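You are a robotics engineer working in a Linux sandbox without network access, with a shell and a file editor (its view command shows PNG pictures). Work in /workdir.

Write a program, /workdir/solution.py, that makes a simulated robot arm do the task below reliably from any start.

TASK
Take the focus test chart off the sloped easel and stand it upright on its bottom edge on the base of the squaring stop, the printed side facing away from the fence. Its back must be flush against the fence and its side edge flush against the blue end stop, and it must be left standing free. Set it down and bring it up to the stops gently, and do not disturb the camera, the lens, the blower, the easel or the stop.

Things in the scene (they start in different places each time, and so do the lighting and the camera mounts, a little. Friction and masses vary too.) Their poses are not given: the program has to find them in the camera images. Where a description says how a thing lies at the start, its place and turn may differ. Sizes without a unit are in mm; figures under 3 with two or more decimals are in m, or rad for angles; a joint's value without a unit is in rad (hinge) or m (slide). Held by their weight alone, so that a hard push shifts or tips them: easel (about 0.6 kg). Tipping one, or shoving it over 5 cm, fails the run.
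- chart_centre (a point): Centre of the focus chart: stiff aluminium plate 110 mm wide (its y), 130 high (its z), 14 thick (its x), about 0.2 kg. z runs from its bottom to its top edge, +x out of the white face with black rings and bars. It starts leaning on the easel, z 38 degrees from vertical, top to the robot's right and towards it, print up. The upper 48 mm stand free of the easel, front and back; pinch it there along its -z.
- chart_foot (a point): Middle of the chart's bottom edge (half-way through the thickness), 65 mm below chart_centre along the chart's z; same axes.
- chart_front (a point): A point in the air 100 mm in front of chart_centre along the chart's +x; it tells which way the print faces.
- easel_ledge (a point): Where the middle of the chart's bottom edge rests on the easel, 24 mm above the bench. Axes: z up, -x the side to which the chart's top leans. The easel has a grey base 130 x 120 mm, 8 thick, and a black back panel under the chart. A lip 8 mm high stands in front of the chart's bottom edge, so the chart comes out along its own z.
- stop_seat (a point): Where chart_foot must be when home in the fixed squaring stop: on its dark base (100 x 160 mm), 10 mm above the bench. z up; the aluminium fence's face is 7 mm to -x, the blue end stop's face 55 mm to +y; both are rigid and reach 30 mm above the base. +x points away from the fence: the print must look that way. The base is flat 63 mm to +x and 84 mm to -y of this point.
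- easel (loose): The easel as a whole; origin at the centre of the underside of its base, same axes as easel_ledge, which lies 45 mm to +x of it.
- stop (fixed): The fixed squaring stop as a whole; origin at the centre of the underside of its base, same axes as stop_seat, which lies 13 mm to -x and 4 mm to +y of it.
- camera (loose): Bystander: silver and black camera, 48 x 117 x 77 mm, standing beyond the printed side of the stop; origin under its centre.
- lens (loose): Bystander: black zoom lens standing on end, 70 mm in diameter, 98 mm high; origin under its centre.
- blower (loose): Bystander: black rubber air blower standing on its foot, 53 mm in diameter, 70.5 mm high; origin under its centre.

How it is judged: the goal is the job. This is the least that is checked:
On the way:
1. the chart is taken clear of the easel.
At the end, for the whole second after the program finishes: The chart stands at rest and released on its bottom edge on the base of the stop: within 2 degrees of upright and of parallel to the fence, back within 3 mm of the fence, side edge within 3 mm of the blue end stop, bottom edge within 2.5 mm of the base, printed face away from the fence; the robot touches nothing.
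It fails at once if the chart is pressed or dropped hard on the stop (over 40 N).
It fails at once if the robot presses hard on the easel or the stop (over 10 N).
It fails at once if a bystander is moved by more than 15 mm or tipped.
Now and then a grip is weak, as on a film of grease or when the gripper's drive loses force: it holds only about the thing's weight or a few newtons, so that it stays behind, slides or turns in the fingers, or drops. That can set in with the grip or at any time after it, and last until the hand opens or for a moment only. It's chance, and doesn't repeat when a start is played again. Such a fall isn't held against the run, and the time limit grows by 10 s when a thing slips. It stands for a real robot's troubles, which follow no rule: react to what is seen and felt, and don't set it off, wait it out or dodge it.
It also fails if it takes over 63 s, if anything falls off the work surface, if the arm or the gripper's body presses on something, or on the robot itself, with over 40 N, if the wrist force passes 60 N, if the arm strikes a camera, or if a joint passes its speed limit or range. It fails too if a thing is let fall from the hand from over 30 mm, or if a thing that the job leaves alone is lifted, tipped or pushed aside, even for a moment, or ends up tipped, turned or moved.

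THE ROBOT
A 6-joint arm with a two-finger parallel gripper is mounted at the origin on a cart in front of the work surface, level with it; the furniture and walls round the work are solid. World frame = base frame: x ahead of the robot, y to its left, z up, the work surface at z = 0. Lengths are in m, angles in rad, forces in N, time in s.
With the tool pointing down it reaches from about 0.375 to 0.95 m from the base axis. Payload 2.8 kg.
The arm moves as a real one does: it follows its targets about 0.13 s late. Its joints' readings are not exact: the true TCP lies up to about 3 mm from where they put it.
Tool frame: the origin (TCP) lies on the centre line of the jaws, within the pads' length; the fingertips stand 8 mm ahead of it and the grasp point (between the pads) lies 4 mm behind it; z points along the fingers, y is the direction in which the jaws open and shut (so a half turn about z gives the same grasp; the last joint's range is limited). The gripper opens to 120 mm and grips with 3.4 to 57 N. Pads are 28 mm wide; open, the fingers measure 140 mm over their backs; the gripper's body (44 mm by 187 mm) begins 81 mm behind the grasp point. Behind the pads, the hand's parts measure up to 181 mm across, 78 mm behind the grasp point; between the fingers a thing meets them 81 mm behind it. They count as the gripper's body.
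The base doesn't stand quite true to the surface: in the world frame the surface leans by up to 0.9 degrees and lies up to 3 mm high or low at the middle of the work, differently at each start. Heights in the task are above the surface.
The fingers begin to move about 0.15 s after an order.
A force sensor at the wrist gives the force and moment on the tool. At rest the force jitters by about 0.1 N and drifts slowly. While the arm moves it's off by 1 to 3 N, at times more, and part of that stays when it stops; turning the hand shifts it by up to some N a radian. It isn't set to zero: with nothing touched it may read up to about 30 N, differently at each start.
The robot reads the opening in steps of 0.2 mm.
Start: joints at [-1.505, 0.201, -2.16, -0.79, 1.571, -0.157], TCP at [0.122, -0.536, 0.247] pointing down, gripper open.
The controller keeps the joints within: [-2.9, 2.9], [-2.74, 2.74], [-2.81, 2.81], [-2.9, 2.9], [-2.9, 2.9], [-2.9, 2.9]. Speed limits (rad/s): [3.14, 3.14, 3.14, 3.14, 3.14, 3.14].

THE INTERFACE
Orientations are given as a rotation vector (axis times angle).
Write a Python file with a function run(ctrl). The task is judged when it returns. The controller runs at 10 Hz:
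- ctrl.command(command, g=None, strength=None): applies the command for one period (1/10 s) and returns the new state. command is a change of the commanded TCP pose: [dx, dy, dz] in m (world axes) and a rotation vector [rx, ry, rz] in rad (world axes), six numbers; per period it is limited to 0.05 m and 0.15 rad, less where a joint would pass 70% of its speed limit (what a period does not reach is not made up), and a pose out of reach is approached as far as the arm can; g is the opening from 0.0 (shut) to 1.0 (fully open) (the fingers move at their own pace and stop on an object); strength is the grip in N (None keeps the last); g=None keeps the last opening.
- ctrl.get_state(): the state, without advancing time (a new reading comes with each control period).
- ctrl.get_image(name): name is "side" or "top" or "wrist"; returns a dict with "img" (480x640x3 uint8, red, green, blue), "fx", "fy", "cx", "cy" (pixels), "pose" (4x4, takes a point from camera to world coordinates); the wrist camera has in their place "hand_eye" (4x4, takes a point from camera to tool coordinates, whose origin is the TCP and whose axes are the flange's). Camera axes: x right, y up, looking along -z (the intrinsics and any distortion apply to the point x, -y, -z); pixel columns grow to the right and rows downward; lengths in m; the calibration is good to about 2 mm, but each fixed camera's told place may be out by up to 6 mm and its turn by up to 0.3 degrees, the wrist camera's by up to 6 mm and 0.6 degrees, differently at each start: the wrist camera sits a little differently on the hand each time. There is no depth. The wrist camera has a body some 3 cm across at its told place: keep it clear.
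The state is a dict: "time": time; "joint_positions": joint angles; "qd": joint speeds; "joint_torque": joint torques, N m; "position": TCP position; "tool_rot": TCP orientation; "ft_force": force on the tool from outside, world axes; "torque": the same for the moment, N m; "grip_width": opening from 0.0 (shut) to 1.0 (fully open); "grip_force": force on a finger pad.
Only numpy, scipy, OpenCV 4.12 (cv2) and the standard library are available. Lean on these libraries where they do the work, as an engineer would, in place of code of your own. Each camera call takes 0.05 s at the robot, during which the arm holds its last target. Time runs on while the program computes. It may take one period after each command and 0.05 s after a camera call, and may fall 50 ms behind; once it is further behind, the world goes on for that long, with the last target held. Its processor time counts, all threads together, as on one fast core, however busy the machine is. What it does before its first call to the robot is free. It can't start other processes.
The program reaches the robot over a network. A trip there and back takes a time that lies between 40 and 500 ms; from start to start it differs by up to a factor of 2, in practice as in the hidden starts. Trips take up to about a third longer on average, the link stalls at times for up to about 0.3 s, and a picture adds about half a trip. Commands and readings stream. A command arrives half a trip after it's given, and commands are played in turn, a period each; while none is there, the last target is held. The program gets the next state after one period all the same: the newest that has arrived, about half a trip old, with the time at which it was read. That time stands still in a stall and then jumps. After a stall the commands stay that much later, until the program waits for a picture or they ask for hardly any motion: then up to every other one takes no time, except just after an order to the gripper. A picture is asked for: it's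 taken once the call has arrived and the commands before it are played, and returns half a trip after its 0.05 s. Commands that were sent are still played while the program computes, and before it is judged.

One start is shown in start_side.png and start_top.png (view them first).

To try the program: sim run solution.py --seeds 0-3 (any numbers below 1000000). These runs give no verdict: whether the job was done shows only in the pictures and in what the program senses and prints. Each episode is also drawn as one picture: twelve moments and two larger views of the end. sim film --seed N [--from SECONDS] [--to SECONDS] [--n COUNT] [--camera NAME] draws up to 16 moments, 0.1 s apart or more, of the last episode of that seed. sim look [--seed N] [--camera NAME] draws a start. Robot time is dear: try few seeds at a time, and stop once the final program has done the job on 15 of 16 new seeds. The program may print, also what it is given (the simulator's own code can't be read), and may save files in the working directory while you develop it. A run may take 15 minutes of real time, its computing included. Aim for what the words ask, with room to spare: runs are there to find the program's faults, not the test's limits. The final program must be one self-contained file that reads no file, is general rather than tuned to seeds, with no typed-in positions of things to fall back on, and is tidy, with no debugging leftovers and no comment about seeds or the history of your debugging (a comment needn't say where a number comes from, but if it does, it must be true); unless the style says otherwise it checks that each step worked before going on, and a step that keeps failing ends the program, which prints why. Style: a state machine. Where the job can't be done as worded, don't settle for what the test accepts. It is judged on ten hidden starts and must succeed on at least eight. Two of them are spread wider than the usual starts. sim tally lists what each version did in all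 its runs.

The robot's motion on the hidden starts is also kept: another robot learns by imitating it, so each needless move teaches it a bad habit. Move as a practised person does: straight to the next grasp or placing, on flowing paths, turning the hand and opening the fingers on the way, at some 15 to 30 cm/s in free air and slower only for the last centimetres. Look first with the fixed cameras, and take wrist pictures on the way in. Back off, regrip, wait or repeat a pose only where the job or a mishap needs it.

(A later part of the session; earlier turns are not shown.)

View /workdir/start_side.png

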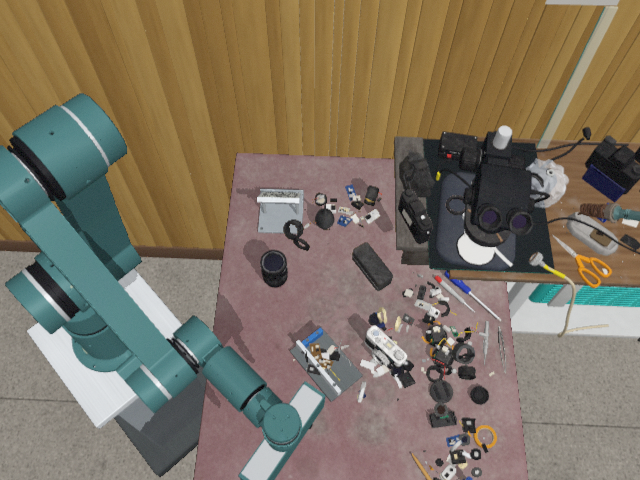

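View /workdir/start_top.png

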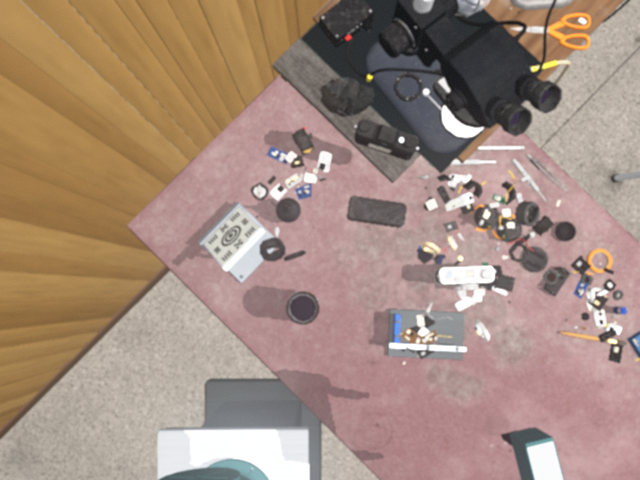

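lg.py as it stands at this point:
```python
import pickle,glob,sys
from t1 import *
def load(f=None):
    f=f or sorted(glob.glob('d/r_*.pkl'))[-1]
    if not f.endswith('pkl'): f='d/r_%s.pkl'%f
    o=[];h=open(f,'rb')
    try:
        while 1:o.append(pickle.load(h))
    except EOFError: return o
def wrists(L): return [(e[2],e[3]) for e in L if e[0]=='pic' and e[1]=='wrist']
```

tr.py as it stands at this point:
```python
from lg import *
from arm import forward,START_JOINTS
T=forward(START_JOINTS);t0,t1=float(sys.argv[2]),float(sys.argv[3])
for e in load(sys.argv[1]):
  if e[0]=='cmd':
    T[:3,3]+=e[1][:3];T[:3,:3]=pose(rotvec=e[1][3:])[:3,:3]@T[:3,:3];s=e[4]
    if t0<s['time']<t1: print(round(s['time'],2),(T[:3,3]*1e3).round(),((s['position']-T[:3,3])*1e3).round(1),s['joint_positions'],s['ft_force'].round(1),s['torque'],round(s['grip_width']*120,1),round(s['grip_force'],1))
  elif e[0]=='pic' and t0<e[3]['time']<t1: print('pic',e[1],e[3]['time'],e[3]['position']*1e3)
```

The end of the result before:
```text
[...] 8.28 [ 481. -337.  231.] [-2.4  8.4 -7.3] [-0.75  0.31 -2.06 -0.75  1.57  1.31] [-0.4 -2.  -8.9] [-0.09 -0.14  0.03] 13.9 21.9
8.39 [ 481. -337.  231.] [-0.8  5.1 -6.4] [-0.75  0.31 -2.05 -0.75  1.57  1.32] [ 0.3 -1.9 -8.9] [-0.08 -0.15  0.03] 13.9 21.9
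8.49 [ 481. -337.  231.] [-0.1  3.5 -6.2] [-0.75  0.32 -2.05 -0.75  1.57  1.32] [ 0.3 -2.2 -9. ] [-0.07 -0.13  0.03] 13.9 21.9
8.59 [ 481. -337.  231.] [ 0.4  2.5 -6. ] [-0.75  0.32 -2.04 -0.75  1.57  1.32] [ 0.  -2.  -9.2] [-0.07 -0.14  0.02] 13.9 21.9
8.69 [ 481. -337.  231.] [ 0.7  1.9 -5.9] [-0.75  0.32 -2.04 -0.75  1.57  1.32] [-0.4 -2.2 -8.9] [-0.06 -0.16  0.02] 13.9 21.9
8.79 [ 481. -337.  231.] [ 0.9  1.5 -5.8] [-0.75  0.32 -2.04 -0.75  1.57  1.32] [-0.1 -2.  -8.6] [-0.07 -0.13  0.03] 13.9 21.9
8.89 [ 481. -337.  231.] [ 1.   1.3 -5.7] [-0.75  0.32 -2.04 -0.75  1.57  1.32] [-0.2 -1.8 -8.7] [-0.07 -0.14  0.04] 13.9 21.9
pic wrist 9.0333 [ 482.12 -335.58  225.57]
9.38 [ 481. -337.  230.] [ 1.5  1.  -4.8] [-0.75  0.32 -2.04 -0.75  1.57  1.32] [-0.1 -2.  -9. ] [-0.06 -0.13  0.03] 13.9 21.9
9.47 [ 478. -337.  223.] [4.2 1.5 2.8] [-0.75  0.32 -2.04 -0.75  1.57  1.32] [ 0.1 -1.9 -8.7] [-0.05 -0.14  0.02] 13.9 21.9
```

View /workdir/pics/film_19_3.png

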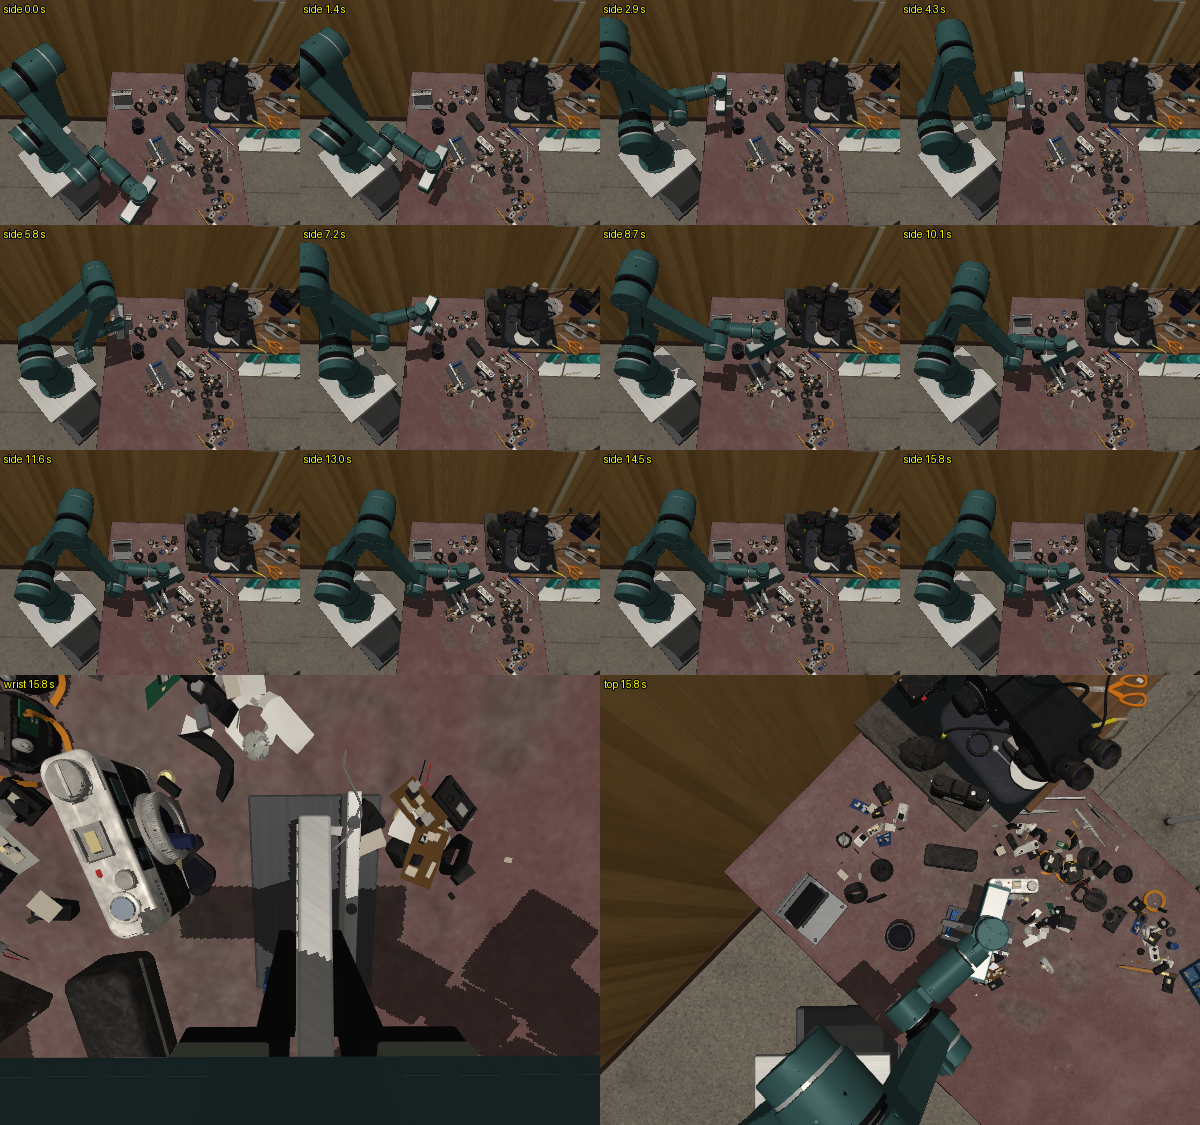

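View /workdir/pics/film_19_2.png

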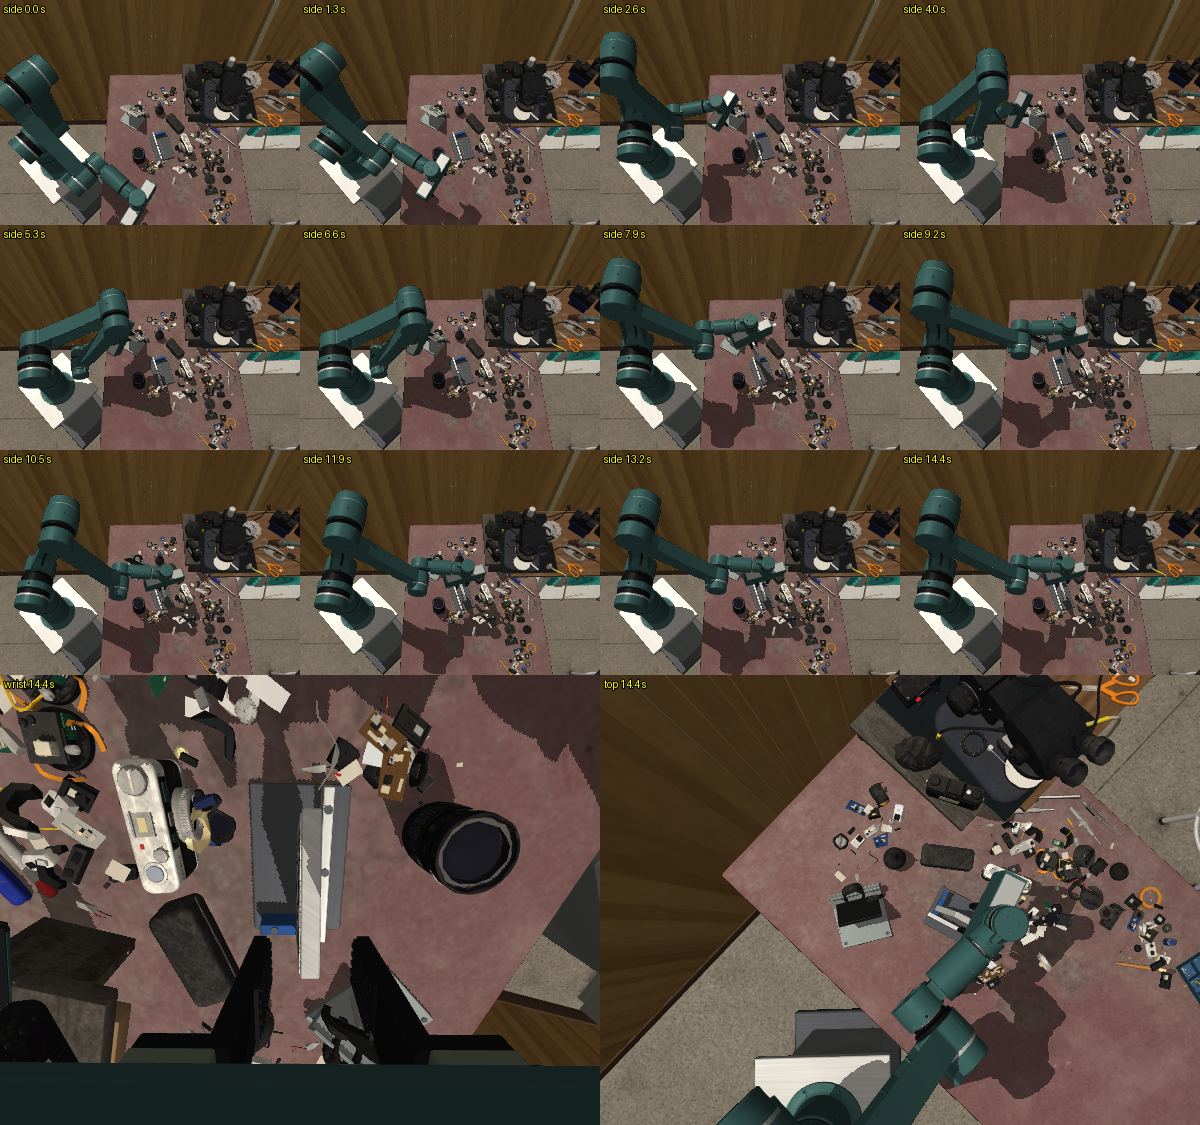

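```bash
cd /workdir; cat > t4.py <<'E'
from lg import *
I=[]
for f in sys.argv[1:]:
    L=load(f);W=wrists(L);N={}
    for e in L:
        if e[0]=='note': N.setdefault(e[1],e[2])
    he=N['survey']['he'];d,s=W[2];S=Shot(d);h=N['hold']['held'];h0=h@inv(N['hold']['change'])
    S.img=d['img'].astype('f')
    for x in (h0,h):
        F=inv(he)@x;I.append(draw(S,[(F,chart_edges(F,[(inv(he),b) for b in hand_boxes(14)]))],5)[750:2130,1520:1850])
cv2.imwrite('z.png',np.hstack(I))
E
python3 t4.py 20316533101 20314298627 20316658059; python3 tr.py 20314298627 5.4 11.5 | cut -d']' -f1,2,4-; sim film --seed 2 --from 6 --to 9 --n 8 --camera wrist;sim film --seed 1 --from 6 --to 11.5 --n 12 --camera wrist
```

View /workdir/z.png

```text
5.49 [590.   9.  98.] [-0.   0.1  0.6] [ 0.9 -4.5 -2. ] [-0.41  0.36 -0.05] 26.6 0.0
5.59 [590.   9.  98.] [-0.   0.1  0.5] [ 0.8 -4.4 -1.9] [-0.4   0.35 -0.04] 17.6 0.0
5.69 [590.   9.  98.] [-0.1  0.1  0.4] [-0.  -5.1 -1.2] [-0.46  0.42  0.06] 13.9 22.0
5.79 [590.   9.  98.] [-0.1  0.1  0.4] [-0.3 -5.  -0.8] [-0.4   0.41  0.08] 13.9 22.0
5.89 [589.   9.  99.] [ 0.2  0.5 -0.3] [-0.5 -4.9 -0.6] [-0.36  0.41  0.09] 13.9 22.0
5.99 [588.   8. 101.] [ 1.2  1.6 -2.2] [-0.7 -4.8 -0.5] [-0.36  0.41  0.1 ] 13.9 22.0
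6.09 [587.   6. 104.] [ 3.   3.6 -6. ] [-0.4 -4.8 -0.6] [-0.35  0.4   0.08] 13.9 22.0
6.19 [584.   2. 111.] [  5.3   6.6 -10.9] [ 0.9 -3.9 -5.2] [-0.67  0.63 -0.04] 13.9 22.0
6.29 [579.  -2. 120.] [  6.6   9.1 -15.5] [ 1.2 -4.  -5.2] [-0.54  0.54 -0.08] 13.9 22.0
6.39 [575.  -8. 132.] [  7.6   9.9 -19.8] [ 0.6 -3.8 -5. ] [-0.63  0.58 -0.02] 13.9 22.0
6.49 [571. -12. 147.] [  7.    9.  -24.5] [ 0.9 -5.3 -5.9] [-0.73  0.65 -0.03] 13.9 22.0
6.59 [569. -16. 164.] [  5.5   7.8 -28.8] [ 0.3 -4.9 -5.5] [-0.7   0.65 -0.02] 13.9 22.0
6.69 [567. -19. 182.] [  4.2   6.2 -31.6] [-0.2 -4.7 -4.2] [-0.54  0.63  0.01] 13.9 22.0
6.79 [565. -23. 200.] [  4.    3.2 -32.2] [ 0.2 -5.2 -6. ] [-0.64  0.61 -0.05] 13.9 22.0
6.89 [560. -29. 215.] [  6.    6.5 -29. ] [ 0.9 -5.6 -5.4] [-0.53  0.58 -0.03] 13.9 22.0
6.99 [552. -43. 223.] [ 10.9  16.2 -20.8] [ 1.  -4.4 -4.7] [-0.41  0.51 -0.03] 13.9 22.0
7.09 [539. -63. 226.] [ 17.2  28.6 -11. ] [ 0.9 -5.  -4.5] [-0.52  0.48 -0.06] 13.9 22.0
7.19 [525. -85. 227.] [23.5 38.5 -2.6] [ 1.  -3.5 -4.5] [-0.3   0.36  0.  ] 13.9 22.0
7.29 [ 511. -108.  227.] [25.6 41.6  0.1] [ 1.1 -5.4 -4.8] [-0.21  0.41  0.01] 13.9 22.0
7.39 [ 496. -131.  228.] [25.7 42.3  0. ] [ 0.2 -5.2 -5.1] [-0.22  0.41  0.02] 13.9 22.0
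7.49 [ 482. -153.  228.] [25.8 42.3  0.1] [ 1.  -5.  -3.9] [-0.2   0.36  0.01] 13.9 22.0
7.59 [ 468. -176.  228.] [25.7 42.5 -0.1] [ 0.5 -4.9 -5. ] [-0.19  0.28  0.01] 13.9 22.0
7.69 [ 453. -199.  229.] [23.9 43.8 -1.9] [ 0.5 -5.7 -4.6] [-0.14  0.26  0.03] 13.9 22.0
7.79 [ 439. -221.  229.] [22.1 45.4 -4.1] [-0.6 -5.2 -4.2] [-0.06  0.26  0.04] 13.9 22.0
7.89 [ 425. -243.  230.] [22.6 45.  -3.6] [ 0.8 -4.3 -5. ] [-0.08  0.14  0.03] 13.9 22.0
7.99 [ 413. -262.  230.] [20.4 41.5 -3.7] [ 0.1 -4.1 -3.5] [-0.05  0.13  0.04] 13.9 22.0
8.09 [ 406. -273.  230.] [14.3 31.7 -3.5] [ 0.2 -4.6 -4.7] [-0.06  0.08  0.05] 13.9 22.0
8.19 [ 404. -277.  230.] [ 6.3 18.7 -3.1] [ 0.1 -3.8 -5.8] [-0.04  0.08  0.05] 13.9 22.0
8.29 [ 403. -277.  230.] [ 1.7  7.7 -0.9] [-0.2 -5.  -3.9] [-0.07  0.03  0.04] 13.9 22.0
8.39 [ 403. -277.  230.] [0.1 2.9 0.4] [ 0.4 -5.1 -4.6] [-0.02  0.01  0.05] 13.9 22.0
8.49 [ 403. -277.  230.] [-0.3  1.7  0.8] [ 0.7 -4.5 -5. ] [0.   0.01 0.05] 13.9 22.0
pic wrist 8.6333 [ 403.4  -276.41  231.72]
8.73 [ 403. -277.  230.] [0.2 0.5 2.2] [ 0.5 -4.5 -4.8] [0.03 0.01 0.04] 13.9 22.0
8.83 [ 402. -278.  223.] [1.7 1.5 7.6] [ 0.3 -4.6 -4.5] [0.02 0.   0.04] 13.9 22.0
8.93 [ 397. -281.  206.] [ 6.1  3.7 22.4] [-0.3 -4.1 -5.3] [0.09 0.03 0.04] 13.9 22.0
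9.03 [ 391. -285.  183.] [12.7  2.4 39.5] [ 1.6 -5.8 -2.7] [-0.08 -0.12  0.04] 13.9 22.0
9.13 [ 386. -286.  163.] [11.9  1.4 40.2] [ 0.4 -4.4 -3.8] [ 0.03 -0.04  0.06] 13.9 22.0
9.23 [ 384. -285.  147.] [ 8.2 -2.  32.9] [ 1.  -4.6 -4.5] [ 0.02 -0.02  0.06] 13.9 22.0
9.33 [ 382. -283.  135.] [ 5.3 -4.7 26. ] [ 0.2 -5.  -5. ] [0.01 0.   0.05] 13.9 22.0
9.43 [ 382. -282.  126.] [ 4.2 -5.3 19.9] [ 0.5 -4.7 -4.7] [-0.01 -0.02  0.06] 13.9 22.0
9.53 [ 381. -281.  121.] [ 3.4 -4.8 13.6] [-0.1 -4.4 -5.2] [ 0.02 -0.01  0.04] 13.9 22.0
9.63 [ 380. -280.  118.] [ 2.7 -4.3  8.7] [ 0.3 -4.7 -5.2] [ 0.03 -0.02  0.06] 13.9 22.0
9.73 [ 380. -280.  117.] [ 1.9 -3.5  4.9] [ 0.8 -4.7 -4.4] [ 0.02 -0.04  0.04] 13.9 22.0
9.83 [ 380. -280.  117.] [ 0.5 -2.1  1.8] [ 0.5 -4.6 -4.9] [ 0.04 -0.01  0.05] 13.9 22.0
9.93 [ 380. -279.  116.] [ 0.4 -2.4  1.5] [ 0.6 -4.5 -4.9] [ 0.03 -0.03  0.04] 13.9 10.0
10.03 [ 379. -278.  115.] [ 0.5 -2.8  1.9] [ 0.6 -4.9 -4.7] [ 0.   -0.04  0.04] 13.9 10.0
10.13 [ 379. -278.  114.] [ 0.3 -2.8  1.9] [ 0.3 -5.  -3.4] [-0.01 -0.05  0.05] 13.9 10.0
10.23 [ 379. -277.  114.] [ 0.6 -3.5  2.5] [ 0.6 -5.3 -0.4] [-0.04 -0.02  0.05] 13.9 10.0
10.33 [ 378. -276.  116.] [ 0.9 -3.1 -0.7] [ 1.6 -5.7 -1. ] [-0.16 -0.25  0.06] 13.9 10.0
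10.43 [ 380. -276.  116.] [-1.6 -1.6 -1.4] [ 1.3 -5.4 -0.3] [-0.15 -0.18  0.05] 13.9 10.0
10.53 [ 380. -275.  116.] [-1.7 -1.2 -1.7] [ 0.7 -5.7 -1.7] [-0.14  0.04  0.07] 13.9 10.0
10.63 [ 380. -275.  116.] [-1.6 -0.5 -1.9] [ 0.9 -5.5 -2.4] [-0.15 -0.06  0.06] 13.9 10.0
10.73 [ 381. -274.  116.] [-1.6  0.  -1.8] [ 0.6 -5.1 -3.4] [-0.08 -0.05  0.07] 13.9 10.0
10.83 [ 381. -274.  116.] [-1.5 -0.2 -1.2] [-0.1 -5.  -3.4] [-0.03  0.13  0.08] 13.9 10.0
10.93 [ 381. -273.  116.] [-1.2 -0.6 -0.6] [ 0.1 -5.2 -3.2] [-0.04  0.12  0.05] 13.9 10.0
11.03 [ 381. -273.  116.] [-0.9 -0.9 -0.2] [ 0.1 -5.  -3. ] [-0.03  0.12  0.07] 13.9 10.0
11.13 [ 381. -272.  116.] [-0.8 -1.2 -0. ] [-0.1 -5.2 -2.9] [-0.07  0.16  0.08] 13.9 10.0
11.23 [ 381. -272.  116.] [-0.4 -0.9  0.2] [-0.3 -5.6 -2.8] [-0.1   0.21  0.09] 13.9 10.0
11.33 [ 381. -272.  116.] [-0.2 -0.6  0.3] [-0.4 -5.5 -2.8] [-0.1   0.23  0.09] 13.9 10.0
11.43 [ 381. -272.  116.] [-0.2 -0.6  0.3] [-0.6 -5.5 -2.7] [-0.11  0.24  0.08] 13.9 10.0
picture: /workdir/pics/part_0_2.png
picture: /workdir/pics/part_1_1.png
```

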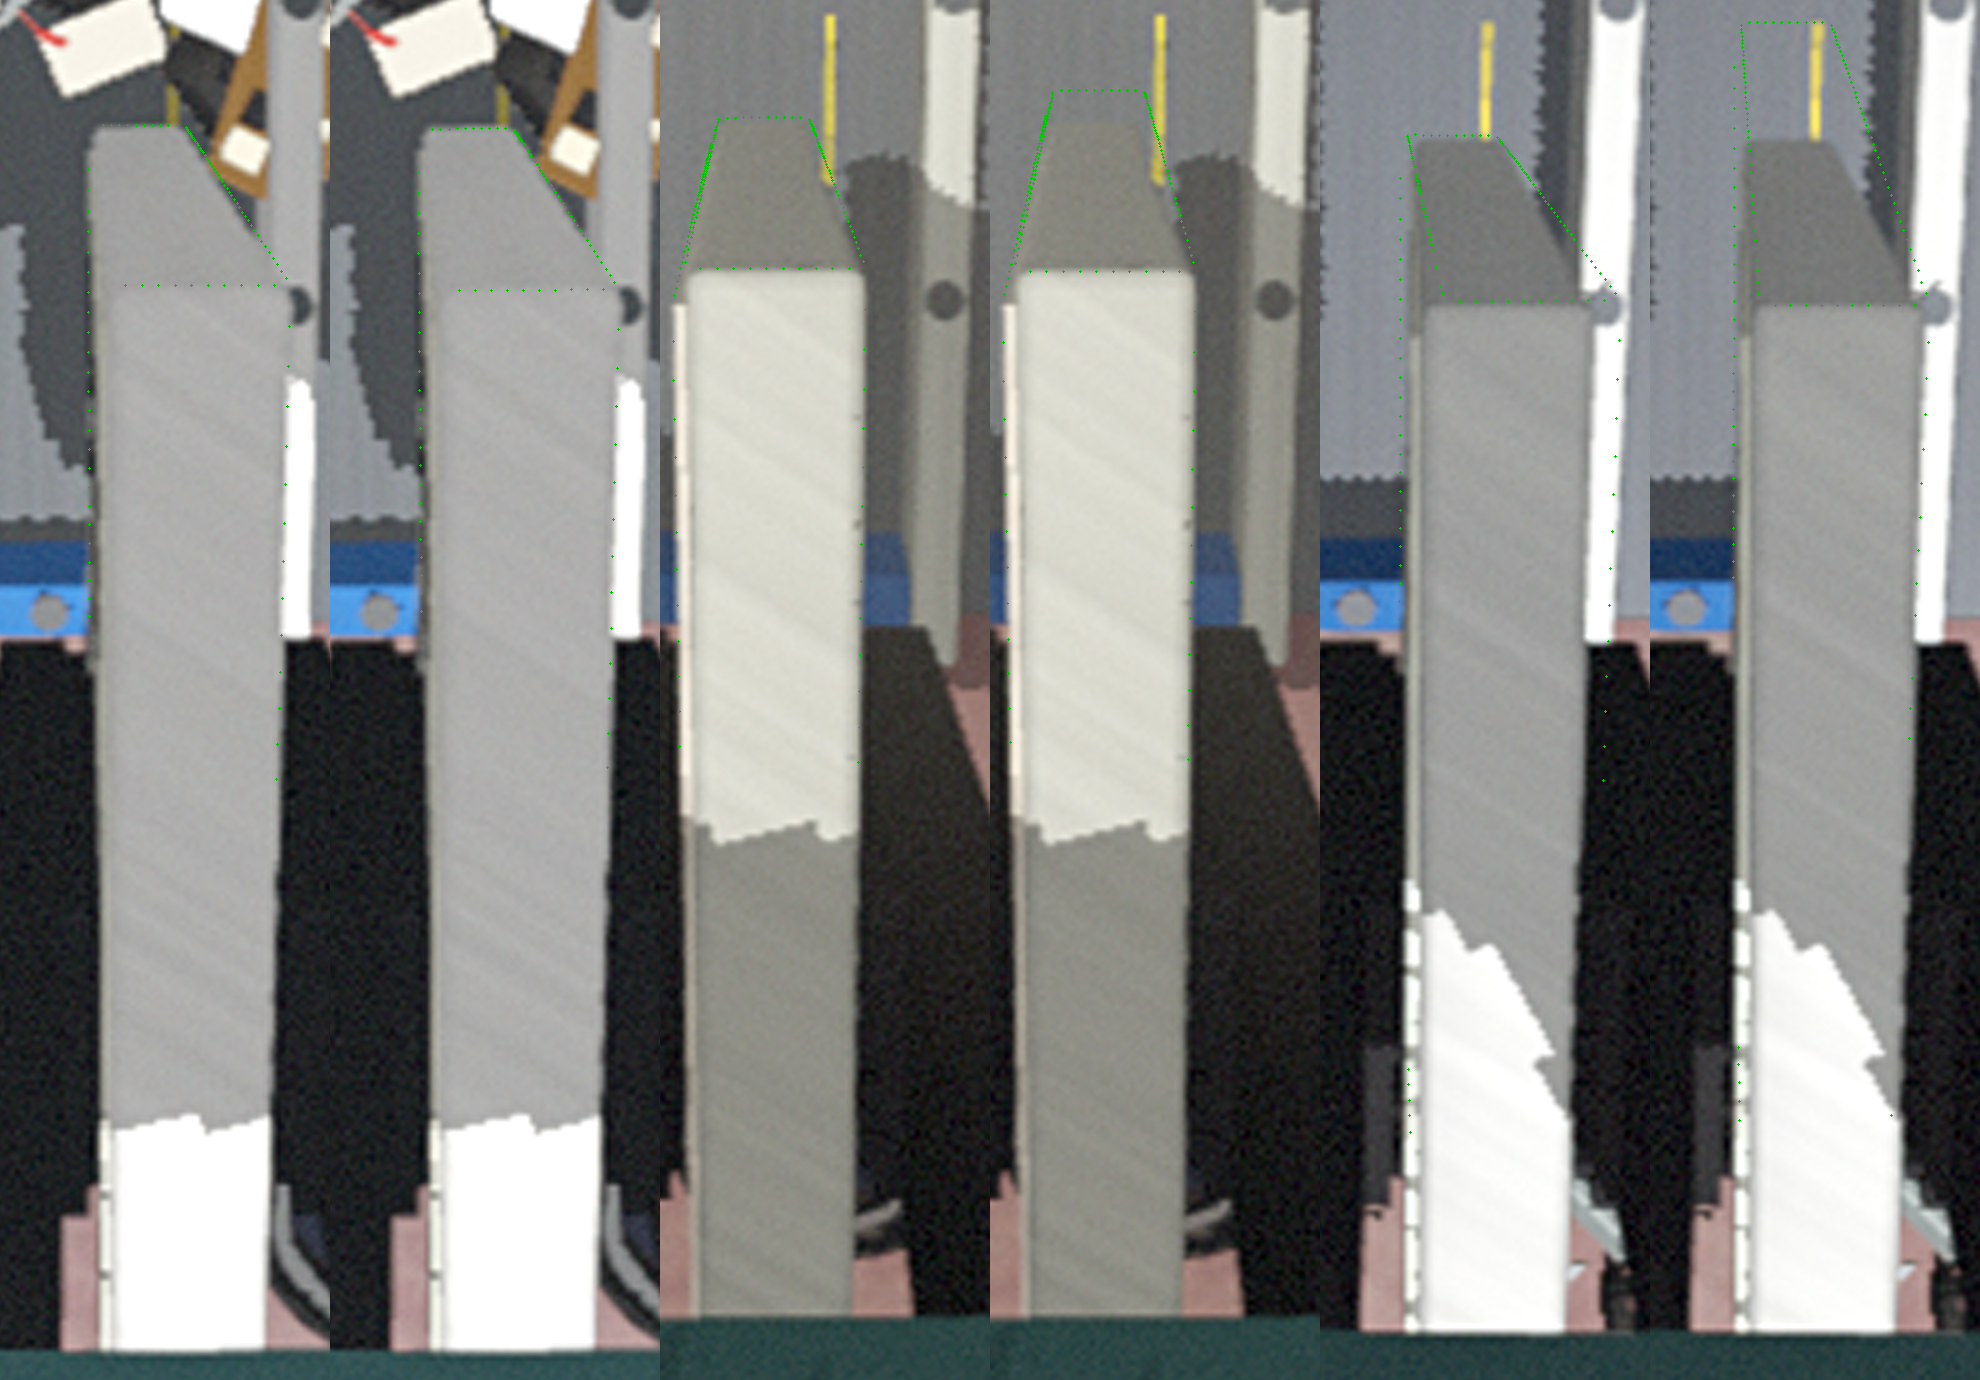

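View /workdir/pics/part_1_1.png

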